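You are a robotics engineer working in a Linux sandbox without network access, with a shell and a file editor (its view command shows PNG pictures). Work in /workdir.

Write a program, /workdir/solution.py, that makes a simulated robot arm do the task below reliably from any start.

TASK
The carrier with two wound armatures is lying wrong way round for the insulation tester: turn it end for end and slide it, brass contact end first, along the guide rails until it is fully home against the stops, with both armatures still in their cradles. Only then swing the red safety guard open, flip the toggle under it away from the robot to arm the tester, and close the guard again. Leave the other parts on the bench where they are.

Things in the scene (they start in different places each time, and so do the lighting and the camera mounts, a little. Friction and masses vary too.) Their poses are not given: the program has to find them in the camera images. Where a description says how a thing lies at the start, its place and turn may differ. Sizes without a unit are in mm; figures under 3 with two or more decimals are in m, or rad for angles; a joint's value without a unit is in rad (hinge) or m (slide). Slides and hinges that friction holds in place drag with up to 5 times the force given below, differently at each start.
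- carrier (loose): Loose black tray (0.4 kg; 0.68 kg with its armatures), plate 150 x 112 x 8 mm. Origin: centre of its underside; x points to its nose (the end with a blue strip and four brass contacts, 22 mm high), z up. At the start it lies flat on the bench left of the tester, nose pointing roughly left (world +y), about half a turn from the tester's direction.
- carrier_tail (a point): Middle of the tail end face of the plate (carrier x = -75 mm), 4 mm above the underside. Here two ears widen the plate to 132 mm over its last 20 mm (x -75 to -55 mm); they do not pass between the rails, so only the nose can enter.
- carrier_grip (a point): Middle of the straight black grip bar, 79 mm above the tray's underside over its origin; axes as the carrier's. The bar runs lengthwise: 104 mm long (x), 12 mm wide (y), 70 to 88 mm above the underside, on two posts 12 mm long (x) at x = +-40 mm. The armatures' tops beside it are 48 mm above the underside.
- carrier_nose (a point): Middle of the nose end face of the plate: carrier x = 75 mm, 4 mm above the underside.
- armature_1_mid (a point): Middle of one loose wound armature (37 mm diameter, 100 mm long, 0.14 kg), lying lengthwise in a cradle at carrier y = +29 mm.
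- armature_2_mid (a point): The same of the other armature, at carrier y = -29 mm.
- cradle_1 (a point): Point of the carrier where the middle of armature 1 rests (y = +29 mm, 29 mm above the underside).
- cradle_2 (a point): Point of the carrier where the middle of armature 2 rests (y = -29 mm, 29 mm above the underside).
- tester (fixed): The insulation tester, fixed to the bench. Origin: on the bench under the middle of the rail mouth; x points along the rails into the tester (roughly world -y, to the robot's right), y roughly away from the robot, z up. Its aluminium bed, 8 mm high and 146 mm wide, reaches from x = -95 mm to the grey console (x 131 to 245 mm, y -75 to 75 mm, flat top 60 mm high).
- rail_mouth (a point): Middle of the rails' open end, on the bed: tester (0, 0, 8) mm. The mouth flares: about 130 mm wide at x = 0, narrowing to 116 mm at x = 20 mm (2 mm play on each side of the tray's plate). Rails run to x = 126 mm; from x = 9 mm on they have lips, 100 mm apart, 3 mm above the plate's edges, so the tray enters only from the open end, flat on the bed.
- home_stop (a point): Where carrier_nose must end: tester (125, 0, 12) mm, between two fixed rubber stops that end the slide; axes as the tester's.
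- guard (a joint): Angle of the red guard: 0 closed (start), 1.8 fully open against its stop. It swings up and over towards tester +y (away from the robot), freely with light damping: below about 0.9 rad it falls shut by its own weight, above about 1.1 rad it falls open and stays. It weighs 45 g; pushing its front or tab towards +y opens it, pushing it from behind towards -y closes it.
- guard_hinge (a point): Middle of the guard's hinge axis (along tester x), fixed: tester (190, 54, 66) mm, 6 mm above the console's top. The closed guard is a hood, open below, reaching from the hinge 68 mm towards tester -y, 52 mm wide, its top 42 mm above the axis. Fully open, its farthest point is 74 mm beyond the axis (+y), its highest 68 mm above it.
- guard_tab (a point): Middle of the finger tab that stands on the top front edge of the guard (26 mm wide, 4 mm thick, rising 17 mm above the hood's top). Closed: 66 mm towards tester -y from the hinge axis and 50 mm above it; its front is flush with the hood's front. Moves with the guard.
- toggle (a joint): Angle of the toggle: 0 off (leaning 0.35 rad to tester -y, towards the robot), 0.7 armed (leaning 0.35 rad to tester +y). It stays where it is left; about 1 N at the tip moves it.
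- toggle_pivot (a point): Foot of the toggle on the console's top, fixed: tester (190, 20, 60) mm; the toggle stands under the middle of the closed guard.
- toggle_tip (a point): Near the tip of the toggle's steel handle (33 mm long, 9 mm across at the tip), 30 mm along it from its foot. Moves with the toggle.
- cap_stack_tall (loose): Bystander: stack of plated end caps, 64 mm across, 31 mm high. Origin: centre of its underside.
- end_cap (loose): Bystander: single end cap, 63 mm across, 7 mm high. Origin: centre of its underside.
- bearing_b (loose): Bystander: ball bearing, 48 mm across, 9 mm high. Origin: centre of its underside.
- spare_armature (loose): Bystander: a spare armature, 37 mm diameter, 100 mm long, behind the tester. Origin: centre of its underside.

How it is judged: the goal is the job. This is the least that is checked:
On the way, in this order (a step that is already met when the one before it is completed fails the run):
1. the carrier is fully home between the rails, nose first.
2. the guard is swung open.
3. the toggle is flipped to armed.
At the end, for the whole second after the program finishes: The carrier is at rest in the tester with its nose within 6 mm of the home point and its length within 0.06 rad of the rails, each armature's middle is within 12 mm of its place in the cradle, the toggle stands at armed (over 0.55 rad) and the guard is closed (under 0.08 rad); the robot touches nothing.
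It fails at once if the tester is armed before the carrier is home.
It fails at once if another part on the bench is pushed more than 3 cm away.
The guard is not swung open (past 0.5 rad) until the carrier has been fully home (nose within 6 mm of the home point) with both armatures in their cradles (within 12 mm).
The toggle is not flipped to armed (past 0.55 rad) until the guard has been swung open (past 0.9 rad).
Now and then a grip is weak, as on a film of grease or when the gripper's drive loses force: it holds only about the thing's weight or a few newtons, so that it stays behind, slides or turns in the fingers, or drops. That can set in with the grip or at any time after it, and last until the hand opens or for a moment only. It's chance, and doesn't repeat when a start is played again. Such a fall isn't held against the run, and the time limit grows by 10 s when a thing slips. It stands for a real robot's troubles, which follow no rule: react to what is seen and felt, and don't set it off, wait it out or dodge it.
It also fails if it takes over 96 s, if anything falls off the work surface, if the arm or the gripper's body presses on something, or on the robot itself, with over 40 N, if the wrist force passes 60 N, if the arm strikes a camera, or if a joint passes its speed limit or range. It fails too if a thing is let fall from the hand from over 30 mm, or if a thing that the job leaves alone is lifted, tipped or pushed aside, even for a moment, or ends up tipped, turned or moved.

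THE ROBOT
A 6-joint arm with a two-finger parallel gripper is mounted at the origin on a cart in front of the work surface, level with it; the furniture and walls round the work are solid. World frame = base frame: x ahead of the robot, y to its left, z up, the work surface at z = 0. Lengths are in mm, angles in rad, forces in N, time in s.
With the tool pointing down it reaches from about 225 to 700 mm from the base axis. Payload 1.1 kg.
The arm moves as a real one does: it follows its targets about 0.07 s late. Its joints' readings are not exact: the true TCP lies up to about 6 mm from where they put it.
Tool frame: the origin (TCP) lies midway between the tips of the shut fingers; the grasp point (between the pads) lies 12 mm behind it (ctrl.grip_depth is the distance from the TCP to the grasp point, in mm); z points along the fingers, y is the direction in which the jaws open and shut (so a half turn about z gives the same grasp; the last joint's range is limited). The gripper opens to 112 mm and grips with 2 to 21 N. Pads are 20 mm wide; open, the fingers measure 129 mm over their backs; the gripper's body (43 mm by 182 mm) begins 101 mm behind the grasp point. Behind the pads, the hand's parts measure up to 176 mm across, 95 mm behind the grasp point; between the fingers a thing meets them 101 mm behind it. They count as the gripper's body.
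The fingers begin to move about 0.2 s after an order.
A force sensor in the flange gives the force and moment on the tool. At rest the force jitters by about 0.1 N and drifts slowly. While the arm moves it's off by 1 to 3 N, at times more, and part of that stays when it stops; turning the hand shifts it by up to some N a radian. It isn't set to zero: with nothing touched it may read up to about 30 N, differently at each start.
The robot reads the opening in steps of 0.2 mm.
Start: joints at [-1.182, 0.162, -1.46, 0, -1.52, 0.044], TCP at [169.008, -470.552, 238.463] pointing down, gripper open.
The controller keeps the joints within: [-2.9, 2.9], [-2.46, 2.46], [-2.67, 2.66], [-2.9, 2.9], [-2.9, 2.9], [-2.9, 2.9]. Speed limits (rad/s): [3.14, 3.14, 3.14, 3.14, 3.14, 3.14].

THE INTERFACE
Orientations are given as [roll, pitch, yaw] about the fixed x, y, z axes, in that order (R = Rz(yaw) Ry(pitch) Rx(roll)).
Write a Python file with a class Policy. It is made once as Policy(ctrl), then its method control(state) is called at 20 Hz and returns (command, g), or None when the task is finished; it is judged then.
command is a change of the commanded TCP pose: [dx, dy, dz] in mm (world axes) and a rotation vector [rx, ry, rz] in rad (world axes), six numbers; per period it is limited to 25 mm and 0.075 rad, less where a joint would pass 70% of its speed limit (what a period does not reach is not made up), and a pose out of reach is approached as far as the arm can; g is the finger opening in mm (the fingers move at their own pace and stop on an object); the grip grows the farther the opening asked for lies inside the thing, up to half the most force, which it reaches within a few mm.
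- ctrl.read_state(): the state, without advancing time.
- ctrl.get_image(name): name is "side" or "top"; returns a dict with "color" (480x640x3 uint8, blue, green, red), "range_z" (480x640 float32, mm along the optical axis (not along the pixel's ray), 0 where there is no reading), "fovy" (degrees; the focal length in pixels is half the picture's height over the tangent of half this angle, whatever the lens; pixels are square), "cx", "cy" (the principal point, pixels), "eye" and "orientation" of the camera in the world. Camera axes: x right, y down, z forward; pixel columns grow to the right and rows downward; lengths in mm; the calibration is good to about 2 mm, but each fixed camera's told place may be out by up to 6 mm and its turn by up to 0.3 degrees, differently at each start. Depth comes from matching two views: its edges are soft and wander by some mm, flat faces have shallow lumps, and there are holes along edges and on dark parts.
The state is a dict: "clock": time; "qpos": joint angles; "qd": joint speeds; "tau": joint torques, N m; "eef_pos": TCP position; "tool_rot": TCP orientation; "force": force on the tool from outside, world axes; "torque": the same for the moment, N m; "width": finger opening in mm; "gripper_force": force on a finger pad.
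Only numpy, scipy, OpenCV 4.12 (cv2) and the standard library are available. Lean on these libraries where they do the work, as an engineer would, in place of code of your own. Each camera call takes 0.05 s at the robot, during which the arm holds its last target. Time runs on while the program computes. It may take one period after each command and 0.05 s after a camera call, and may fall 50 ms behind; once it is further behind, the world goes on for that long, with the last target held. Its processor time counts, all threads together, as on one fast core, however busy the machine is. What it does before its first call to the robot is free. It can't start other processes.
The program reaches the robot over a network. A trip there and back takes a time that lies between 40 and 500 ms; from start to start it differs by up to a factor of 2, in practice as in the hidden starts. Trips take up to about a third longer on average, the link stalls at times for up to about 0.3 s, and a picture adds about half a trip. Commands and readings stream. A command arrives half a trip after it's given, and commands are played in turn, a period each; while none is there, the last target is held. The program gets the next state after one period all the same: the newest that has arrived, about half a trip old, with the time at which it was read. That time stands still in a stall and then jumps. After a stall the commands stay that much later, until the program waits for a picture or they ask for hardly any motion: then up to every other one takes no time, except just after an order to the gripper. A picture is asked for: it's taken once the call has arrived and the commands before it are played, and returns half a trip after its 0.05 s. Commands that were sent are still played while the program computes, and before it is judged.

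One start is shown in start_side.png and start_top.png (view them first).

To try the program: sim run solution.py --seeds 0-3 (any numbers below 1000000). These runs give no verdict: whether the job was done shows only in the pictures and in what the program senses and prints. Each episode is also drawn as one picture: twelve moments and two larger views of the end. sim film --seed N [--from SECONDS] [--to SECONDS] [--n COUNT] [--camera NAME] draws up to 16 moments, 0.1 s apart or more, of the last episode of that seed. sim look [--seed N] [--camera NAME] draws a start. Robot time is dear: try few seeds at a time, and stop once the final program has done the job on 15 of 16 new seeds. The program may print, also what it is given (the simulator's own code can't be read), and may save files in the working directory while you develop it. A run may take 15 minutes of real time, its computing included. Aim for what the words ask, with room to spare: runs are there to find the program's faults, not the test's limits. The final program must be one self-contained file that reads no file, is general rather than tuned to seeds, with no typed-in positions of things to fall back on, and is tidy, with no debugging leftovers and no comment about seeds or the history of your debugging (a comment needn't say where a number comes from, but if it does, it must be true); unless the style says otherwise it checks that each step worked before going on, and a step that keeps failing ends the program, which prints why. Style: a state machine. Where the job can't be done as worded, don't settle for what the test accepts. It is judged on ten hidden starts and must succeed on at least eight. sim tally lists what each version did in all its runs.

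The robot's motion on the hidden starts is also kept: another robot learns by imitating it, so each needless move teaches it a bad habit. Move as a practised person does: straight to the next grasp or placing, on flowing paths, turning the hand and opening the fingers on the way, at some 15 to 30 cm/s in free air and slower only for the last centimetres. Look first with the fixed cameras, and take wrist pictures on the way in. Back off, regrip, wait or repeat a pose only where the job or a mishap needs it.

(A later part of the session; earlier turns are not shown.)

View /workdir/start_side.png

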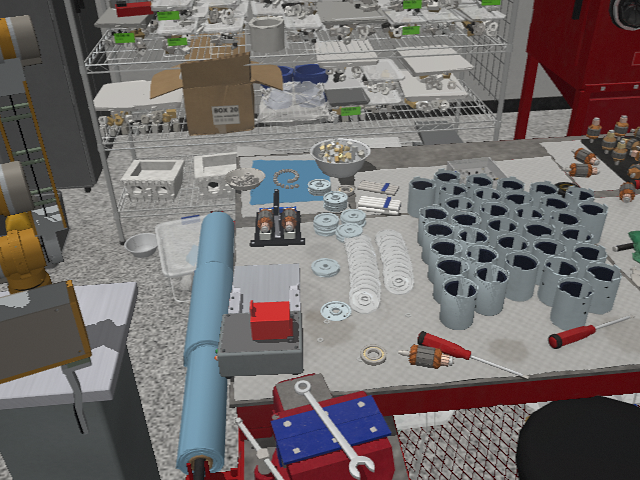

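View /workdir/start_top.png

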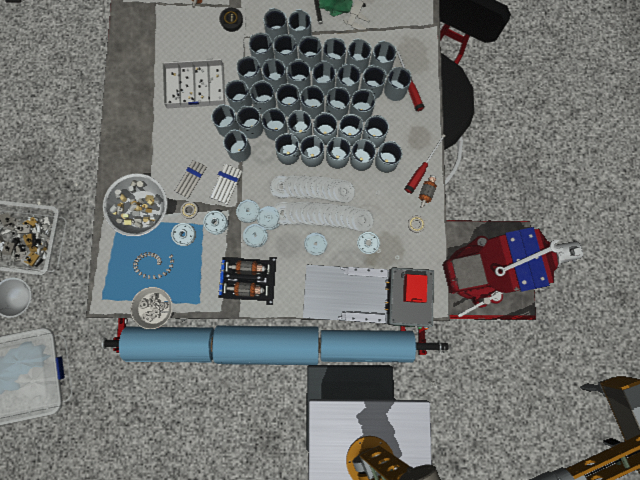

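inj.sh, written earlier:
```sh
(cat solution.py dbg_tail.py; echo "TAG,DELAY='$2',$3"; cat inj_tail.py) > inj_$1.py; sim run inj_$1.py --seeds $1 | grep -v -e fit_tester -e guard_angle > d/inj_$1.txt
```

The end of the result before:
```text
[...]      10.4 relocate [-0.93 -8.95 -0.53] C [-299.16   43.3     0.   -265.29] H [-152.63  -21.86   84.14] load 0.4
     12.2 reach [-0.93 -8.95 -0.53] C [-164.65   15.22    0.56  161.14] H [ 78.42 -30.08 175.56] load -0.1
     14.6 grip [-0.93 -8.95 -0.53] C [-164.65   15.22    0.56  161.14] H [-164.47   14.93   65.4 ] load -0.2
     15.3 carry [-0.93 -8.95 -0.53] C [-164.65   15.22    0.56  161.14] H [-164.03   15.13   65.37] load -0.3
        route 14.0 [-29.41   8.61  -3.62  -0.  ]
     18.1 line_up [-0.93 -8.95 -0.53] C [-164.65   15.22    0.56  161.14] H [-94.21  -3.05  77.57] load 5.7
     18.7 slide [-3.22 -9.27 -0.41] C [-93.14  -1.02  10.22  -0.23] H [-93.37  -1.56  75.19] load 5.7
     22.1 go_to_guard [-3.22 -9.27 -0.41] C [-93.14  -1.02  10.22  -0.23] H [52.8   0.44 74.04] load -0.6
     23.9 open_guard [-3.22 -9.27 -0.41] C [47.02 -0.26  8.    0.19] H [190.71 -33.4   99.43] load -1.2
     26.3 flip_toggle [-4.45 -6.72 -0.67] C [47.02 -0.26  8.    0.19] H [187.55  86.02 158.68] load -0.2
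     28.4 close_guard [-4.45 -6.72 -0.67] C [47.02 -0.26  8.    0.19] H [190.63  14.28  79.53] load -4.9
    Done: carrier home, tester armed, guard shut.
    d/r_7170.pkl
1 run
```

```bash
cd /workdir && wc solution.py && sed -n 1,420p solution.py
```

```bash
cd /workdir && sed -n 421,1000p solution.py; cat dbg_tail.py; cat inj.sh; cat tr.py
```

```text
  875  5244 40678 solution.py
"""Turn the armature carrier round, slide it into the insulation tester and arm the tester.

Lengths are in mm, angles in rad, forces in N. A pose is [x, y, z, yaw], with the tool
pointing down. Each state of the machine is a generator that yields one target pose per control
period and returns the next state.
"""
from collections import Counter, deque
from itertools import product

import cv2
import numpy as np
from scipy.optimize import least_squares
from scipy.spatial import cKDTree
from scipy.spatial.transform import Rotation

DT = 0.05
START_POSE = np.array([169.008, -470.552, 238.463, -1.226])   # the arm's commanded start
MAX_TRIES = 5               # failures of one step before the program gives up

COVER_Z = 1.0               # the bench's covering, which the cameras see, lies this high

# Carrier and tester, each in its own frame.
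BAR_WIDTH = 12.0
GRASP_Z = 65.0              # fingertips above the carrier's underside
BED_Z = 8.0
CARRY_Z = 14.0              # carrier's underside while it is carried
ENTRY_X = -94.0             # carrier's origin with its nose just short of the rails
LIPS_X = -66.0              # ... with its nose at the start of the lips
HOME_X = 50.0               # ... with its nose at the stops
FLOAT = 1.4                 # held this far above the bed, it clears both bed and lips
LEAN = 0.05                 # nose-up lean of the hand between the rails
HINGE = np.array([190.0, 54.0, 66.0])
TOGGLE_PUSH_Z = 80.0
TOGGLE_ARMED_Y = 23.5       # near side of the armed handle at that height

# Hue and spread, in degrees.
RED = (358, 10)
COPPER = (21, 11)
BLUE = (224, 13)

# Hand.
FINGER = 8.5                # from the TCP to the back of a shut finger
OPEN = 52.0                 # opening for going on and off the bar
WRIST_RANGE = 2.6           # of the last joint, with a margin
FREE_SPEED = 320.0
ACCEL = 700.0
POSE_SCALE = np.array([1.0, 1.0, 1.0, 200.0])   # a radian of turn counts as 200 mm of path


# ---------------------------------------------------------------------------- geometry

def wrap(angle):
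    return (angle + np.pi) % (2 * np.pi) - np.pi


def turn(vectors, yaw):
    c, s = np.cos(yaw), np.sin(yaw)
    return np.asarray(vectors, float) @ np.array([[c, s, 0], [-s, c, 0], [0, 0, 1]])


def place(pose, points):
    """Points given in the frame of `pose`, in the world."""
    return turn(points, pose[3]) + pose[:3]


def local(pose, points):
    """World points in the frame of `pose`."""
    return turn(np.asarray(points, float) - pose[:3], -pose[3])


def on_guard(angle, y, z):
    """Tester coordinates of the guard's point (y, z), taken from the hinge with the guard shut."""
    c, s = np.cos(angle), np.sin(angle)
    return HINGE + [0.0, y * c + z * s, z * c - y * s]


def up(dz):
    return np.array([0.0, 0.0, dz, 0.0])


def trajectory(poses, speeds, blend):
    """Poses, one per period, from rest to rest along a polyline with rounded corners."""
    pts = np.array(poses, float) * POSE_SCALE
    length = np.linalg.norm(np.diff(pts, axis=0), axis=1) + 1e-9
    unit = np.diff(pts, axis=0) / length[:, None]
    speeds = np.broadcast_to(speeds, len(length))
    room = 0.5 * length
    room[[0, -1]] = 0.9 * length[[0, -1]]
    cut = np.r_[0, np.minimum(np.minimum(room[:-1], room[1:]), blend), 0]

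    t = np.linspace(0, 1, 40, endpoint=False)[:, None]
    path, limit = [], []
    for i, speed in enumerate(speeds):
        a, b = pts[i] + unit[i] * cut[i], pts[i + 1] - unit[i] * cut[i + 1]
        if length[i] - cut[i] - cut[i + 1] > 1e-3:
            path.append(a + (b - a) * t)
            limit.append(np.full(len(t), speed))
        if i + 1 < len(length):
            c = pts[i + 1] + unit[i + 1] * cut[i + 1]
            path.append((1 - t) ** 2 * b + 2 * t * (1 - t) * pts[i + 1] + t ** 2 * c)
            limit.append(speed + (speeds[i + 1] - speed) * t[:, 0])
    if not path:
        return pts[-1:] / POSE_SCALE
    path, v = np.vstack(path + [pts[-1:]]), np.concatenate(limit + [[0.0]])

    step = np.diff(path, axis=0)
    ds = np.linalg.norm(step, axis=1) + 1e-9
    bend = np.linalg.norm(np.diff(step / ds[:, None], axis=0), axis=1) + 1e-9
    v[0], v[1:-1] = 0.0, np.minimum(v[1:-1], np.sqrt(ACCEL * ds[1:] / bend))
    for i in range(len(ds)):
        v[i + 1] = min(v[i + 1], np.sqrt(v[i] ** 2 + 2 * ACCEL * ds[i]))
    for i in reversed(range(len(ds))):
        v[i] = min(v[i], np.sqrt(v[i + 1] ** 2 + 2 * ACCEL * ds[i]))
    clock = np.r_[0, np.cumsum(2 * ds / (v[1:] + v[:-1]))]
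    ticks = np.linspace(0, clock[-1], int(np.ceil(clock[-1] / DT)) + 1)[1:]
    return np.column_stack([np.interp(ticks, clock, axis) for axis in path.T]) / POSE_SCALE


# ---------------------------------------------------------------------------- vision

class Camera:
    """A fixed camera and its latest picture. The first picture levels it on the bench."""

    def __init__(self, image):
        self.focal = image["color"].shape[0] / 2 / np.tan(np.radians(image["fovy"]) / 2)
        self.centre = np.array([image["cx"], image["cy"]])
        self.rot = Rotation.from_euler("xyz", image["orientation"]).as_matrix()
        self.eye = np.array(image["eye"], float)
        self.update(image)
        self.level()

    def update(self, image):
        self.bgr = image["color"].astype(np.float32)
        self.depth = image["range_z"]
        self.hue, saturation, self.brightness = cv2.split(cv2.cvtColor(self.bgr, cv2.COLOR_BGR2HSV))
        self.vivid = (saturation > 0.33) & (saturation * self.brightness > 22)

    def level(self):
        p = self.points(depth=cv2.medianBlur(self.depth, 5))[::3]
        p = p[(abs(p[:, 0] - 730) < 350) & (abs(p[:, 1] - 200) < 450) & (abs(p[:, 2]) < 20)]
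        basis = np.c_[p[:, :2] - self.eye[:2], np.ones(len(p))]
        error = p[:, 2] - np.percentile(p[:, 2], 35)
        for band in (6, 5, 4, 3, 3, 3):
            flat = abs(error) < band
            plane = np.linalg.lstsq(basis[flat], p[flat, 2], rcond=None)[0]
            error = p[:, 2] - basis @ plane
        self.rot = Rotation.from_rotvec([-plane[1], plane[0], 0]).as_matrix() @ self.rot
        self.eye[2] += COVER_Z - plane[2]

    def points(self, mask=True, depth=None):
        depth = self.depth if depth is None else depth
        v, u = np.nonzero(mask & (depth > 0))
        z = depth[v, u]
        xy = (np.c_[u, v] - self.centre) / self.focal * z[:, None]
        return np.c_[xy, z] @ self.rot.T + self.eye

    def pixels(self, points):
        p = (points - self.eye) @ self.rot
        return p[..., :2] / p[..., 2:] * self.focal + self.centre

    def hidden(self, points):
        """Whether something stands in front of each point."""
        seen = sample(self.depth, self.pixels(points), cv2.INTER_NEAREST)
        return (seen > 0) & (seen < (points - self.eye) @ self.rot[:, 2] - 30)

    def coloured(self, hue, spread):
        """Mask of the vivid pixels within `spread` degrees of a hue."""
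        return self.vivid & (abs((self.hue - hue + 180) % 360 - 180) < spread)

    def warmth(self):
        """Red less blue, as a share of the brightness, so that shade makes little difference."""
        return 150 * (self.bgr[..., 2] - self.bgr[..., 0]) / (self.brightness + 20)


def sample(image, uv, interpolation=cv2.INTER_LINEAR):
    return cv2.remap(image, uv.astype(np.float32), None, interpolation,
                     borderMode=cv2.BORDER_REPLICATE)


def pieces(edges):
    """Cut model edges into pieces about 22 mm long, of eight points each."""
    out = []
    for a, b in np.array(edges, float):
        n = max(1, round(np.linalg.norm(b - a) / 22))
        out += [a + (b - a) * ((i + np.linspace(0.06, 0.94, 8)) / n)[:, None] for i in range(n)]
    return np.array(out)


def silhouette(cam, pose, sides, bottom, top):
    """Outline edges of a slab whose sides are listed anticlockwise."""
    eye = local(pose, cam.eye)[:2]
    edges = []
    for a, b in sides:
        z = bottom if np.dot([b[1] - a[1], a[0] - b[0]], eye - a) > 0 else top
        edges.append(((*a, z), (*b, z)))
    return edges


def find_edges(cam, image, points, reach):
    """Search across each projected piece; returns the normal, the pixel found and a weight.

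    In a colour image any edge counts, in a one-channel image only a rise along the normal.
    """
    uv = cam.pixels(points)
    along = uv[:, -1] - uv[:, 0]
    normal = along[:, ::-1] * [-1, 1] / np.linalg.norm(along, axis=1)[:, None]
    shift = np.arange(-reach - 0.75, reach + 0.76, 0.25)
    grid = uv[:, :, None] + normal[:, None, None] * shift[:, None]
    profile = sample(image, grid.reshape(len(uv), -1, 2)).reshape(*grid.shape[:3], -1).mean(1)
    slope, shift = profile[:, 6:] - profile[:, :-6], shift[3:-3]
    strength = np.linalg.norm(slope, axis=2) if image.ndim == 3 else np.maximum(slope[..., 0], 0)
    best = (strength * np.exp(-0.5 * (shift / (1.2 * reach)) ** 2)).argmax(1)
    peak = strength[np.arange(len(uv)), best]
    near = np.maximum(strength - 0.6 * peak[:, None], 0) * (abs(shift - shift[best, None]) < 1.3)
    offset = near @ shift / (near.sum(1) + 1e-9)
    weight = np.clip(peak / max(0.5 * np.median(peak), 5.0), 0, 1)
    return normal, uv.mean(1) + normal * offset[:, None], weight


def fit_edges(cam, image, model, pose, free, reaches, extra=lambda pose: []):
    """Refine the `free` entries of a pose on image edges; also returns the share that match."""
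    pose, middles = np.array(pose, float), model.mean(1)
    for reach in reaches:
        normal, found, weight = find_edges(cam, image, place(pose, model), reach)

        def residuals(values):
            pose[free] = values / POSE_SCALE[free]
            miss = ((cam.pixels(place(pose, middles)) - found) * normal).sum(1)
            return np.r_[weight * miss, extra(pose)]

        fit = least_squares(residuals, (pose * POSE_SCALE)[free], f_scale=0.5, max_nfev=12,
                            loss="soft_l1" if reach > 2 else "cauchy", ftol=1e-4)
        miss = residuals(fit.x)[:len(model)]
    return pose, np.mean((abs(miss) < 0.9 * weight) & (weight > 0.5))


def guess_tester(cam):
    """Rough pose, from the shut guard's red top and the console round it."""
    red = cam.points(cam.coloured(*RED))
    red = red[(abs(red[:, 2] - 108) < 12) & (abs(red[:, 0] - 450) < 200) & (red[:, 1] > -260)]
    if len(red) < 50:
        return None
    guard = np.median(red, axis=0)
    p = cam.points()
    console = p[(np.hypot(*(p - guard)[:, :2].T) < 120) & (abs(p[:, 2] - 60) < 8)]
    poses = [np.r_[guard + turn([-190, -20, -guard[2]], yaw), yaw]
             for yaw in -np.pi / 2 + np.arange(-0.5, 0.5, 0.02)]
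    return max(poses, key=lambda pose: np.sum(
        np.all(abs(local(pose, console)[:, :2] - [188, 0]) < [57, 75], axis=1)))


def fit_tester(cam, pose):
    edges = [((-95, -70, 8), (-95, 70, 8)), ((168, 54, 108), (212, 54, 108))]
    edges += [((x, -8, 108), (x, 50, 108)) for x in (164, 216)]
    for side in (-1, 1):
        edges += [((x0, side * y, z), (x1, side * y, z))
                  for x0, x1, y, z in ((-92, -5, 73, 8), (24, 120, 71, 22), (24, 120, 50, 22))]
    edges += silhouette(cam, pose, [((138, -75), (238, -75)), ((238, 75), (138, 75))], 3, 58)
    model = pieces(edges)
    model = model[cam.hidden(place(pose, model)).mean(1) < 0.3]
    return fit_edges(cam, cam.bgr, model, pose, [0, 1, 3], (7, 4, 3, 2, 1.5))


def fit_screws(cam, pose, search):
    """The tester's position from the dark screws on its rails; its outline if too few show."""
    spots = cv2.morphologyEx(np.log(cam.brightness + 10), cv2.MORPH_BLACKHAT, np.ones((5, 5)))
    screws = np.array([(x, y, 22.5) for x in (40, 75, 110) for y in (-65, 65)])
    screws = screws[~cam.hidden(place(pose, [screws]))[0]]
    steps = np.arange(-search, search + 1.0)
    shifts = np.array([(x, y, 0) for x in steps for y in steps])
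    # A round spot is much darker than the darkest of its surroundings; a line is not.
    ring = cv2.getStructuringElement(cv2.MORPH_ELLIPSE, (9, 9))
    ring[2:-2, 2:-2] = 0
    alone = np.clip(spots - cv2.dilate(spots, ring), 0, 0.5)
    score = sample(cv2.blur(alone, (2, 2)), cam.pixels(place(pose, screws + shifts[:, None]))).sum(1)
    rough = np.r_[place(pose, shifts[score.argmax()]), pose[3]]

    errors = []
    window = np.mgrid[-2:3, -2:3].reshape(2, -1).T
    for screw in place(rough, screws):
        uv = np.round(cam.pixels(screw)).astype(int) + window
        dark = spots[uv[:, 1], uv[:, 0]]
        if dark.max() > 0.2:
            centre = np.average(uv, axis=0, weights=np.maximum(dark - 0.3 * dark.max(), 0))
            ray = cam.rot @ np.r_[(centre - cam.centre) / cam.focal, 1]
            errors.append(cam.eye + ray * (screw[2] - cam.eye[2]) / ray[2] - screw)
    errors = [e for e in errors if np.linalg.norm(e - np.median(errors, axis=0)) < 2.5]
    if len(errors) < 3:
        return np.r_[fit_tester(cam, pose)[0][:3], pose[3]]
    return rough + np.r_[np.mean(errors, axis=0), 0]


def guess_carrier(cam, tester):
    """Rough pose at any turn, from the copper windings, the black plate and the blue strip."""
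    copper = cam.points(cam.coloured(*COPPER))
    p = local(tester, copper)
    copper = copper[(abs(p[:, 2] - 45) < 22) & (abs(p[:, 1]) < 130) & (abs(p[:, 0] + 180) < 300)]
    if len(copper) < 30:
        return None
    centre = np.median(copper, axis=0) * [1, 1, 0]
    centre = copper[np.hypot(*(copper - centre)[:, :2].T) < 120].mean(0) * [1, 1, 0]
    dark = np.clip((110 - cam.brightness) / 60, 0, 1)
    xs, ys = np.arange(-70, 71, 10), np.arange(-50, 51, 10)
    marks = [(dark, 1.0, [(x, y, 8) for x in xs for y in (-52, 52)] + [(-70, y, 8) for y in ys]),
             (dark, -1.0, [(x, y, 0) for x in xs[3:] for y in (-64, 64)]
              + [(x, y, 0) for y in ys for x in (-83, 83)]),
             (np.float32(cam.coloured(*BLUE)), 0.5, [(71, y, 22) for y in ys[1:-1]]),
             (np.float32(cam.coloured(*COPPER)), 0.5,
              [(x, y, 44) for x in (-20, 20) for y in (-37, -29, -21, 21, 29, 37)])]
    spots = centre + np.array([(x, y, 0) for x in range(-15, 16, 3) for y in range(-15, 16, 3)])
    yaws = np.arange(-np.pi, np.pi, 0.07)
    score = np.array([sum(gain * sample(image, cam.pixels(turn(pts, yaw) + spots[:, None])).mean(1)
                          for image, gain, pts in marks) for yaw in yaws])
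    i, j = np.unravel_index(score.argmax(), score.shape)
    return np.r_[spots[j], yaws[i]]


def fit_carrier(cam, pose, tester):
    """Fit the black plate's outline, leaving out what the arm or the rails' lips cover."""
    sides = [((-50, -56), (72, -56)), ((72, 56), (-50, 56)), ((-75, 62), (-75, -62)),
             ((-73, -66), (-57, -66)), ((-57, 66), (-73, 66)), ((-55, -65), (-55, -58)),
             ((-55, 58), (-55, 65))]
    model = pieces(silhouette(cam, pose, sides, 0, 8))
    world = place(pose, model)
    model = model[(cam.hidden(world).mean(1) < 0.2) & (local(tester, world)[..., 0].max(1) < 6)]
    if len(model) < 5:
        return pose, 0.0
    return fit_edges(cam, np.minimum(cam.brightness, 110), model, pose, [0, 1, 3], (5, 3, 2, 1.5))


def fit_nose(cam, pose):
    """Position of a carrier whose nose faces the camera, from its blue strip and contacts."""
    blueness = np.clip(-cam.warmth(), 0, 60)
    contact_ys = (-36, -18, 18, 36)
    blue = [(75, y, z) for y in (-45, -27, -9, 0, 9, 27, 45) for z in (11, 20)]
    other = ([(75, y, 15) for y in (-52, 52, *contact_ys)]
             + [(75, y, 4) for y in (-45, -27, 0, 27, 45)])
    shifts = np.array([(x, y, 0) for x in range(-16, 17, 2) for y in range(-10, 11, 2)])
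    inside, outside = (sample(blueness, cam.pixels(place(pose, pts + shifts[:, None]))).mean(1)
                       for pts in (blue, other))
    pose = np.r_[place(pose, shifts[(inside - outside).argmax()]), pose[3]]

    edges = [((75, -48, 10), (75, -48, 21)), ((75, 48, 21), (75, 48, 10)),
             ((75, 46, 8), (75, -46, 8))]
    for y in contact_ys:
        edges += [((75, y - 5, 19), (75, y - 5, 11)), ((75, y + 5, 11), (75, y + 5, 19))]
    return fit_edges(cam, blueness, pieces(edges), pose, [0, 1], (2.5, 1.5))


def armatures_seated(cam, carrier):
    """Whether a pair of copper windings is centred on each cradle."""
    p = local(carrier, cam.points(cam.coloured(*COPPER)))
    p = p[(abs(p[:, 0]) < 80) & (p[:, 2] > 15)]
    for y in (-29, 29):
        own = p[abs(p[:, 1] - y) < 25]
        for x in (-20, 20):
            winding = own[abs(own[:, 0] - x) < 16]
            if len(winding) < 12 or np.hypot(*(np.median(winding[:, :2], axis=0) - [x, y])) > 10:
                return False
    return True


def fit_hand(cam, pose):
    """Where the hand really is, from the grey, orange-framed face of its body; None if unsure."""
    pose = np.array(pose, float)
    if local(pose, cam.eye)[0] < 0:
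        pose[3] += np.pi
    eye = local(pose, cam.eye)
    p = local(pose, cam.points())
    face = p[np.all(abs(p - [20, 0, 155]) < [20, 65, 22], axis=1)]
    if len(face) < 200 or abs(eye[1]) > eye[0]:
        return None
    middle = place(pose, face.mean(0))
    model = pieces([((20, -85.5, 186), (20, -85.5, 128)), ((20, 85.5, 128), (20, 85.5, 186)),
                    ((20, -80, 124), (20, 80, 124))])

    def depth_and_height(fit):
        return [0.25 * (local(fit, middle)[0] - 20), 0.08 * (fit[2] - pose[2])]

    seen, match = fit_edges(cam, cam.warmth(), model, pose, [0, 1, 2], (8, 4, 3), depth_and_height)
    return seen[:3] if match > 0.7 and np.linalg.norm(seen - pose) < 20 else None


def guard_angle(cam, tester):
    """The guard's angle, from the middle of its flank in the side view; None if not seen."""
    p = local(tester, cam.points(cam.coloured(*RED))) - HINGE
    flank = p[(abs(p[:, 0] - 26) < 7) & (np.hypot(p[:, 1], p[:, 2]) < 90) & (p[:, 2] > -10)]
    if len(flank) < 40:
        return None
    _, y, z = flank.mean(0)
    return wrap(np.arctan2(20, -34) - np.arctan2(z, y))


class Bench:
    """The room left on the bench for turning the carrier."""

    RIM = ([(x, y, 0) for x in range(-35, 76, 22) for y in (-56, 56)]
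           + [(x, y, 0) for x in (-75, -55) for y in (-66, 66)]
           + [(x, y, 0) for x in (-75, 75) for y in (-28, 0, 28)])

    def __init__(self, cam, tester, carrier):
        p = cam.points(depth=cv2.medianBlur(cam.depth, 5))
        p = p[np.all(abs(local(tester, p)[:, :2] - [-220, 60]) < [320, 220], axis=1)]
        self.front_edge = np.percentile(p[abs(p[:, 2]) < 4, 0], 0.5)

        t, c = local(tester, p), local(carrier, p)
        bed = (t[:, 0] > -103) & (abs(t[:, 1]) < 81) & (p[:, 2] < 15)
        outside = np.maximum(abs(c[:, 0]) - 75, abs(c[:, 1]) - np.where(c[:, 0] < -50, 66, 56))
        # The carrier's own depth smears past its outline, but only low down.
        tall_enough = p[:, 2] > np.where(outside < 14, 17, 5.5)
        things = p[tall_enough & (outside > 3) & ~bed]
        crowd = cKDTree(things[:, :2]).query_ball_point(things[:, :2], 16, return_length=True)
        self.things = things[crowd > np.where(things[:, 2] > 12, 15, 45)]   # the rest is noise
        self.index = cKDTree(self.things[:, :2])

    def route(self, start, end):
        """The shortest curve between two carrier poses that stays clear, and its height.

        It goes round things rather than over them: from low down, a slip does least harm.
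        """
```

```text
        u = np.linspace(0, 1, 25)[:, None]
        curves = []
        for in1, in2, along, turn1, turn2 in product((0, 30, 60, 90, 120), (0, 25, 50), (1 / 3, 0),
                                                     (1 / 3, 0), (2 / 3, 1 / 3)):
            via1 = start + (end - start) * [along, along, 0, turn1] - [in1, 0, 0, 0]
            via2 = start + (end - start) * [2 / 3, 2 / 3, 0, turn2] - [in2, 0, 0, 0]
            curve = ((1 - u) ** 3 * start + 3 * u * (1 - u) ** 2 * via1
                     + 3 * u ** 2 * (1 - u) * via2 + u ** 3 * end)
            if curve[:, 0].min() >= min(self.front_edge + 45, start[0], end[0]) - 1:
                curves.append(curve)
        curves.sort(key=lambda c: np.linalg.norm(np.diff(c * POSE_SCALE, axis=0), axis=1).sum())

        tried = []
        for curve in curves:
            swept = np.array([place(pose, self.RIM)[:, :2] for pose in curve])
            gap = np.minimum(self.index.query(swept, distance_upper_bound=15)[0].min(1), 15)
            # From a start close to something, the gap has to open up.
            lack = np.minimum(gap[0] + 80 * u[:, 0], 14) - gap
            tried.append((lack.max(), curve, swept[lack > 8]))
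            if lack.max() <= 0:
                break
        _, curve, tight = min(tried, key=lambda option: option[0])
        if len(tight) == 0:
            return curve, CARRY_Z
        under = np.concatenate(self.index.query_ball_point(tight.reshape(-1, 2), 15)).astype(int)
        return curve, np.clip(self.things[under, 2].max() + 7, CARRY_Z, 50)


# ---------------------------------------------------------------------------- the job

class Failure(Exception):
    """The job cannot go on."""


class Policy:
    def __init__(self, ctrl):
        self.ctrl = ctrl
        self.target = START_POSE.copy()     # commanded pose
        self.opening = 112.0
        self.lean = self.wanted_lean = 0.0  # the hand's nose-up turn about the tester's y axis
        self.state = None
        self.forces = deque(maxlen=4)
        self.top = self.side = None
        self.tester = self.carrier = self.bench = None
        self.hand_error = np.zeros(3)       # hand as the cameras see it, less its reading
        self.shut_angle = 0.0               # what the shut guard's angle reads as
        self.empty_fz = 0.0                 # vertical force reading with nothing in the hand
        self.rail_offset = 0.0              # the rails' middle as felt, along the tester's y
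        self.held_z = 0.0                   # hand's reading that puts the carrier at z = 0
        self.failures = Counter()
        self.machine = self.run()

    def control(self, state):
        self.state = state
        self.forces.append(np.array(state["force"], float))
        pose = next(self.machine, None)
        if pose is None:
            return None
        step, self.target = pose - self.target, np.array(pose)
        rotation = np.array([0.0, 0.0, step[3]])
        if self.lean != self.wanted_lean:
            change = np.clip(self.wanted_lean - self.lean, -0.004, 0.004)
            self.lean += change
            rotation += turn([0, -change, 0], self.tester[3])
        return np.r_[step[:3], rotation], self.opening

    def run(self):
        step = self.survey
        try:
            while step is not None:
                step = yield from step()
            print("Done: carrier home, tester armed, guard shut.")
        except Failure as failure:
            print(f"Stopped: {failure}.")

    def retry(self, why, step):
        """Count a failed check and go on with `step`, unless that check keeps failing."""
        self.failures[why] += 1
        if self.failures[why] >= MAX_TRIES:
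            raise Failure(f"{why}, {MAX_TRIES} times")
        print(f"{self.state['clock']:.1f} s: {why}; trying again.")
        return step

    # ---- sensing

    @property
    def hand(self):
        """The hand's pose by the joint readings."""
        yaw = self.target[3] + wrap(self.state["tool_rot"][2] - self.target[3])
        return np.r_[self.state["eef_pos"], yaw]

    @property
    def force(self):
        """Smoothed force on the tool, in the tester's axes."""
        return turn(np.mean(self.forces, axis=0), -self.tester[3])

    @property
    def load(self):
        """The weight that the hand carries."""
        return self.empty_fz - self.force[2]

    def on_bar(self):
        return abs(self.state["width"] - BAR_WIDTH) < 3

    def force_guard(self, limit):
        """A test of whether the force has changed by more than `limit` from now."""
        free = self.force
        return lambda: np.linalg.norm(self.force - free) > limit

    def hand_in_tester(self):
        return local(self.tester, self.hand[:3] + self.hand_error)

    def carrier_in_tester(self):
        return np.r_[local(self.tester, self.carrier[:3]), wrap(self.carrier[3] - self.tester[3])]

    def look(self, name):
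        camera = getattr(self, name)
        camera.update(self.ctrl.get_image(name))
        self.state = self.ctrl.read_state()
        return camera

    def look_at_hand(self):
        """Take a side picture and correct the hand's reading by it."""
        camera = self.look("side")
        seen = fit_hand(camera, self.hand + np.r_[self.hand_error, 0])
        if seen is not None:
            self.hand_error = seen - self.hand[:3]

    def find_carrier(self):
        """Locate the carrier in the top camera's latest picture."""
        pose = guess_carrier(self.top, self.tester)
        if pose is None:
            return False
        pose[2] = BED_Z * np.clip((local(self.tester, pose[:3])[0] + 170) / 75, 0, 1)
        self.carrier, match = fit_carrier(self.top, pose, self.tester)
        if match < 0.55:
            return False
        if not armatures_seated(self.top, self.carrier):
            raise Failure("an armature is not in its cradle")
        return True

    def carrier_home(self):
        x, _, _, yaw = self.carrier_in_tester()
        return x > HOME_X - 3.5 and abs(yaw) < 0.05

    def carrier_at_rails(self):
        x, y, _, yaw = self.carrier_in_tester()
        return x > LIPS_X - 16 and abs(y) < 12 and abs(yaw) < 0.2

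    # ---- moving

    def at(self, frame, point, yaw=None):
        """Command pose for a point of a frame, with the jaws across the frame's x axis."""
        if yaw is None:
            yaw = self.target[3] + wrap(2 * (frame[3] - self.target[3])) / 2
        return np.r_[place(frame, point) - self.hand_error, yaw]

    def move(self, poses, speeds, blend=40.0, stop=lambda: False):
        """Follow a path; returns False if `stop` cut it short."""
        for pose in trajectory([self.target, *poses], speeds, blend):
            if stop():
                return False
            yield pose
        return True

    def wait(self, seconds, until=lambda: False):
        """Hold the target; returns whether `until` came true."""
        for _ in range(round(seconds / DT)):
            if until():
                return True
            yield self.target
        return until()

    def grasp_yaw(self):
        """The hand's turn on the bar that asks least of the wrist and keeps it in range."""
        def wrist(position, yaw):
            return np.arctan2(position[1], position[0]) - yaw

        def cost(yaw):
            now, grasp = wrist(self.target, self.target[3]), wrist(self.carrier, yaw)
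            end = wrist(self.tester, self.rail_yaw(yaw))
            return max(abs(grasp), abs(end), WRIST_RANGE), abs(grasp - now) + abs(end - grasp)

        return min(wrap(self.carrier[3] + np.array([0, np.pi])), key=cost)

    def rail_yaw(self, yaw):
        """The hand's turn that lines the carrier, gripped at `yaw`, up with the rails."""
        return wrap(yaw + self.tester[3] - self.carrier[3])

    # ---- states

    def survey(self):
        """Find the tester and the carrier, and bring both cameras into one frame."""
        yield self.target
        self.top = Camera(self.ctrl.get_image("top"))
        self.side = Camera(self.ctrl.get_image("side"))
        guess = guess_tester(self.top)
        if guess is None:
            return self.retry("the tester is not in sight", self.survey)
        from_top, match = fit_tester(self.top, guess)
        if match < 0.5:
            return self.retry("the tester's outline does not fit", self.survey)
        from_top = fit_screws(self.top, from_top, 3)
        from_side = fit_screws(self.side, from_top, 18)
        self.tester = (from_top + from_side) / 2
        self.top.eye += (self.tester - from_top)[:3]
        self.side.eye += (self.tester - from_side)[:3]
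        if not self.find_carrier():
            return self.retry("the carrier is not in sight", self.survey)
        self.shut_angle = guard_angle(self.side, self.tester) or 0.0
        self.bench = Bench(self.top, self.tester, self.carrier)
        return self.reach

    def reach(self):
        """Swing over to the carrier and bring the open fingers down beside its bar."""
        self.opening = OPEN
        grasp = self.at(self.carrier, [0, 0, GRASP_Z], self.grasp_yaw())
        yield from self.move([grasp + up(105), grasp], [FREE_SPEED, 110], blend=72)
        yield from self.wait(0.15)
        self.look_at_hand()
        return self.grip

    def grip(self):
        """Centre on the bar while the fingers close."""
        self.opening = 0.0
        self.forces.clear()
        yield from self.move([self.at(self.carrier, [0, 0, GRASP_Z])], 50)
        yield from self.wait(0.1)
        self.empty_fz = self.force[2]
        firm = yield from self.wait(1.6, lambda: self.on_bar() and self.state["gripper_force"] > 7)
        if not firm:
            return self.retry("no firm grip on the bar", self.let_go)
        self.held_z = self.hand[2] - self.carrier[2]
        yield np.r_[self.hand[:2], self.target[2:]]     # give way to where the bar really is
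        return self.take_weight if self.carrier_at_rails() else self.carry

    def carry(self):
        """Lift the carrier a little, turn it on the way, and bring it down before the rails."""
        start = self.target.copy()
        end = self.at(self.tester, [ENTRY_X, 0, 0], self.rail_yaw(start[3]))
        end[2] = self.held_z + BED_Z + FLOAT + 1
        to_carrier = np.r_[self.hand_error, self.carrier[3] - start[3]]
        curve, height = self.bench.route(start + to_carrier, end + to_carrier)
        curve = curve[:-1:3] - to_carrier
        curve[:, 2] = self.held_z + max(height, self.carrier[2] + 7)
        path = [*curve, np.r_[0.1 * curve[-1, :2] + 0.9 * end[:2], curve[-1, 2],
                              0.1 * curve[-1, 3] + 0.9 * end[3]], end]
        speeds = [35] + [260] * (len(path) - 2) + [60]

        def dropped():
            aloft = self.hand[2] > start[2] + 5
            return not self.on_bar() or (aloft and self.load < 2)

        while not (yield from self.move(path, speeds, stop=dropped)):
            # Motion upsets the force reading, so the verdict is taken at rest.
            if not (yield from self.wait(0.6, lambda: self.on_bar() and self.load > 4)):
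                return self.retry("the carrier slipped", self.let_go)
            left = np.linalg.norm((np.array(path) - self.target) * POSE_SCALE, axis=1)
            ahead = min(left.argmin() + 1, len(path) - 1)
            path, speeds = path[ahead:], speeds[ahead:]
        return self.line_up

    def line_up(self):
        """See exactly where the held carrier's nose is."""
        yield from self.wait(0.3)
        self.look_at_hand()
        under_hand = np.r_[(self.hand[:3] + self.hand_error)[:2], self.hand[2] - self.held_z,
                           self.tester[3] + wrap(2 * (self.hand[3] - self.tester[3])) / 2]
        self.carrier, match = fit_nose(self.side, under_hand)
        if match < 0.7 or not self.on_bar():
            return self.retry("the carrier does not hang straight", self.let_go)
        # The jaws centre the bar, so the hand gives a second measure of the sideways offset.
        self.carrier[:3] = place(self.carrier, local(self.carrier, under_hand[:3]) * [0, 0.5, 0])
        self.forces.clear()
        yield self.target
        if self.load < 3.5:
            self.held_z = self.hand[2] - BED_Z
            return self.retry("the carrier has sunk onto the bed", self.take_weight)
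        return self.slide

    def take_weight(self):
        """Raise a carrier that rests on the bed just clear of it."""
        yield from self.move([np.r_[self.target[:2], self.held_z + BED_Z + 2.5, self.target[3]]], 40)
        yield from self.wait(1.2, lambda: self.load > 4)
        if self.load < 1.5 or not self.on_bar():
            return self.retry("the carrier slipped", self.let_go)
        if self.carrier_in_tester()[0] > LIPS_X + 20:
            return self.slide
        entry = self.at(self.tester, [ENTRY_X, self.rail_offset, 0])
        entry[2] = self.held_z + BED_Z + FLOAT + 1
        yield from self.move([entry], 50)
        return self.line_up

    def slide(self):
        """Slide the carrier home with the hand bearing its weight.

        Pushed this high up, a carrier whose nose drags tips forward and wedges like a drawer;
        leaning it back between the rails keeps the nose off the bed.
        """
        grip = local(self.carrier, self.hand[:3])
        yaw = self.hand[3] - self.carrier_in_tester()[3]
        free, weight = self.force, max(self.load, 6.0)
        trim, sunk_for = 0.0, 0.0

        def pose(x, height=FLOAT):
            return np.r_[place(self.tester, [x + grip[0], grip[1] + self.rail_offset, 0])[:2],
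                         self.held_z + BED_Z + height, yaw]

        def progress(hand):
            return local(self.tester, hand[:3])[0] - grip[0]

        def blocked():
            # Under the lips it cannot tip, and some drag does no harm.
            limit = np.interp(progress(self.hand), [LIPS_X + 15, LIPS_X + 25, HOME_X - 9, HOME_X - 2],
                              [3.5, 7.0, 7.0, 2.2])
            return free[0] - self.force[0] > limit

        x0 = progress(self.hand)
        marks = [(LIPS_X - 12, 40), (LIPS_X + 26, 45), (HOME_X - 12, 90), (HOME_X + 2, 30)]
        marks = [(x, speed) for x, speed in marks if x > x0 + 4] or [(x0 + 4, 30)]
        if marks[0][0] > x0 + 20:
            marks.insert(0, (x0 + 10, 40))
        path = trajectory([self.target] + [pose(x) for x, _ in marks], [v for _, v in marks], 8)
        feel_for_stops = [pose(marks[-1][0] + max(d, 0)) for d in np.arange(-3, 10, 0.5)]
        for next_pose in [*path, *feel_for_stops]:
            sunk_for = sunk_for + DT if self.load < 1.5 else 0.0
            if blocked() or sunk_for > 0.25 or not self.on_bar():
                break
            if abs(weight - self.load) > 2:         # rubbing on the bed or on the lips
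                trim = np.clip(trim + 0.1 * np.sign(weight - self.load), -0.8, 0.8)
            self.wanted_lean = LEAN * np.clip((progress(next_pose) - LIPS_X - 8) / 60, 0, 1)
            yield next_pose + up(trim)

        x = progress(self.hand)
        if x > HOME_X - 7:
            self.opening = OPEN
            yield from self.move([pose(x + 1, 0)], 30)
            yield from self.wait(1.0, lambda: self.state["width"] > BAR_WIDTH + 2)
            self.wanted_lean = 0.0
            return self.go_to_guard
        self.wanted_lean = 0.0
        if not blocked():
            return self.retry("the carrier slipped", self.let_go)
        # Whatever it met has pushed the hand towards the rails' middle.
        aside = local(self.tester, self.hand[:3])[1] - grip[1] - self.rail_offset
        self.rail_offset = np.clip(self.rail_offset + aside, -4, 4)
        # Drawing it back along the bed frees it and sets it level again.
        yield from self.move([pose(x - 12, -0.5)], 150)
        yield from self.wait(0.6)
        self.carrier[:2] = place(self.tester, [progress(self.hand), self.rail_offset, 0])[:2]
        self.carrier[3] = self.tester[3]
        regrip = self.failures["the carrier stuck"] == 2
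        return self.retry("the carrier stuck", self.let_go if regrip else self.take_weight)

    def let_go(self):
        """After a mishap: lower the carrier if the hand still bears it, and open the fingers."""
        yield from self.wait(0.2)
        if self.on_bar() and self.load > 3:
            over_bed = self.hand_in_tester()[0] > -95
            floor = np.r_[self.target[:2], self.held_z + BED_Z * over_bed - 1.5, self.target[3]]
            yield from self.move([floor], 15, stop=lambda: self.load < 3)
        if self.state["width"] > 4:
            self.opening = OPEN
            yield from self.wait(1.2, lambda: self.state["width"] > OPEN - 20)
        return self.relocate

    def relocate(self):
        """Move out of the top camera's way and find the carrier again."""
        x = np.clip(self.hand_in_tester()[0] + 230, -60, HINGE[0])
        clear = np.r_[self.target[:2], 165, self.target[3]]
        aside = self.at(self.tester, [x, -30, 175], self.target[3])
        yield from self.move([clear, aside], [200, 280], blend=55)
        self.look("top")
        if not self.find_carrier():
            return self.retry("the carrier is not in sight", self.relocate)
        return self.go_to_guard if self.carrier_home() else self.reach

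    def go_to_guard(self):
        """Go to the guard's front, from where the carrier is in full view, and check it."""
        front = self.at(self.tester, on_guard(0, -68, 33) + [0, -FINGER - 12, 0])
        rise = np.r_[self.target[:2], max(self.target[2], 140), self.target[3]]
        over = np.r_[front[:2] + turn([-10, -8, 0], self.tester[3])[:2], rise[2], front[3]]
        for pose in trajectory([self.target, rise, over, front], [200, 250, 120], 38):
            if pose[2] > 110:
                self.opening = 0.0
            yield pose
        self.look("top")
        if not self.find_carrier():
            return self.retry("the carrier is not in sight", self.relocate)
        if not self.carrier_home():
            yield from self.move([front + up(60)], 200)
            return self.retry("the carrier is not home", self.reach)
        return self.open_guard

    def open_guard(self):
        """Push the guard's front over until it falls open.

        The fingertip climbs the front as it goes: pressed towards the hinge, it would lock.
        """
        arc = [on_guard(a, -68, 33 + 13 * a) + [0, -FINGER, 0] for a in np.linspace(0, 1.3, 7)]
        path = [self.at(self.tester, p) for p in arc + [arc[-1] + [0, 12, 14]]]
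        pushed = yield from self.move(path, [60] + [120] * 7, stop=self.force_guard(15))
        yield from self.wait(0.15)
        self.look_at_hand()
        angle = guard_angle(self.side, self.tester)
        if not pushed or angle is None or angle < 1.3:
            yield from self.move([self.at(self.tester, [*self.hand_in_tester()[:2], 170])], 150)
            return self.retry("the guard did not open", self.go_to_guard)
        return self.flip_toggle

    def flip_toggle(self):
        """Push the toggle over until it is felt to stand against its far stop."""
        def finger(y, z=TOGGLE_PUSH_Z):
            return self.at(self.tester, [HINGE[0], y - FINGER, z])

        def short_of_stop():
            return TOGGLE_ARMED_Y - FINGER - self.hand_in_tester()[1]

        free, knocked, drag = self.force, self.force_guard(14), 0.0

        def stopped():
            nonlocal drag
            push = free[1] - self.force[1]
            if 4 < short_of_stop() < 14 and self.hand_in_tester()[2] < TOGGLE_PUSH_Z + 8:
                drag = max(drag, push)
            return knocked() or (short_of_stop() < 4 and push > drag + 3.5)

        path = [finger(-8, 150), finger(-8), finger(TOGGLE_ARMED_Y + 3)]
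        if (yield from self.move(path, [220, 150, 45], [55, 9], stopped)):
            yield from self.move([finger(TOGGLE_ARMED_Y + 16)], 7, stop=stopped)
        if not stopped() or abs(short_of_stop()) > 6:
            y = min(self.hand_in_tester()[1] + FINGER - 8, 0)
            yield from self.move([finger(y, self.hand_in_tester()[2]), finger(y, 150)], 150, 10)
            yield from self.wait(0.2)
            self.look_at_hand()
            still_open = (guard_angle(self.side, self.tester) or 0) > 1.3
            return self.retry("the toggle was not felt at its stop",
                              self.flip_toggle if still_open else self.go_to_guard)
        return self.close_guard

    def close_guard(self):
        """Reach over the open guard and push its tab back until it falls shut."""
        arc = [on_guard(a, -64, 59) + [0, FINGER, -12] for a in np.linspace(1.8, 0.65, 7)]
        x, y, z = self.hand_in_tester()
        behind, above = arc[0][1] + 14, max(z + 10, 152)
        path = [[x, y - 4, z + 3], [x, y - 4, above], [HINGE[0], behind + 4, above],
                [HINGE[0], behind, arc[0][2] - 2], *arc[1:], arc[-1] + [0, -15, 35]]
        speeds = [100, 200, 250, 150, 70] + [120] * 5 + [150]
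        yield from self.move([self.at(self.tester, p) for p in path], speeds, 28)
        yield from self.wait(0.2)
        self.look_at_hand()
        angle = guard_angle(self.side, self.tester)
        if angle is None or angle > self.shut_angle + 0.1:
            return self.retry("the guard did not shut", self.close_guard)
        return None

import pickle as _p
np.set_printoptions(suppress=True,linewidth=200,precision=2)
_P=Policy
def _w(name):
    f=globals()[name]
    def g(*a,**k):
        r=f(*a,**k); print('   ',name,r); return r
    globals()[name]=g
for _n in ("fit_tester","fit_carrier","fit_nose",'guard_angle'): _w(_n)
class _C:
    def __init__(s,c,o): s.c=c; s.o=o
    def get_image(s,n):
        im=s.c.get_image(n); s.o.ims.append((s.o.tag,n,im,s.c.read_state())); return im
    def read_state(s): return s.c.read_state()
class Policy(_P):
    def __init__(s,ctrl):
        s.ims=[]; s.log=[]; s.tag=''; s.seed=None
        super().__init__(_C(ctrl,s))
        for n in 'survey reach grip carry line_up take_weight slide let_go relocate go_to_guard open_guard flip_toggle close_guard'.split(): setattr(s,n,s.mk(n,getattr(s,n)))
    def mk(s,n,f):
        def g():
            s.tag=n
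            print('%5.1f %s'%(s.state['clock'],n), *((s.hand_error,'C',s.carrier_in_tester()*[1,1,1,100],'H',s.hand_in_tester(),'load %.1f'%s.load) if s.carrier is not None else ()))
            return (yield from f())
        return g
    def control(s,st):
        r=super().control(st)
        s.log.append((s.tag,s.target.copy(),s.opening,st,s.hand_error.copy(),s.empty_fz))
        if r is None:
            n='d/r_%d.pkl'%abs(s.log[0][3]['force'][0]*1000); print(n)
            _p.dump(dict(log=s.log,ims=s.ims,T=s.tester,eyes=(s.top.eye,s.side.eye),rots=(s.top.rot,s.side.rot)),open(n,'wb'))
        return r
_r=Bench.route
def _route(s,a,b):
    c,h=_r(s,a,b); print('    route',h,(c[12]-(a+b)/2)); return c,h
Bench.route=_route
(cat solution.py dbg_tail.py; echo "TAG,DELAY='$2',$3"; cat inj_tail.py) > inj_$1.py; sim run inj_$1.py --seeds $1 | grep -v -e fit_tester -e guard_angle > d/inj_$1.txt
import sys,pickle
from solution import *
np.set_printoptions(suppress=True,linewidth=200,precision=1,sign=' ',floatmode='fixed')
d=pickle.load(open(sys.argv[1],'rb')); T=d['T']; tags=sys.argv[2].split(','); k=int(sys.argv[3]) if len(sys.argv)>3 else 2; f0=None
for i,(tag,p,g,st,e,fz) in enumerate(d['log']):
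    if tag in tags:
        if f0 is None: f0=st['force'].copy(); t0=st['torque']
        if i%k==0: print(tag,'%.2f'%st['clock'],local(T,p[:3]+e),local(T,st['eef_pos']+e),turn(st['force']-np.r_[f0[:2],fz],-T[3]),100*turn(st['torque']-t0,-T[3]),'%.1f %.1f %.3f'%(st['width'],st['gripper_force'],wrap(st['tool_rot'][2]-p[3])))
```

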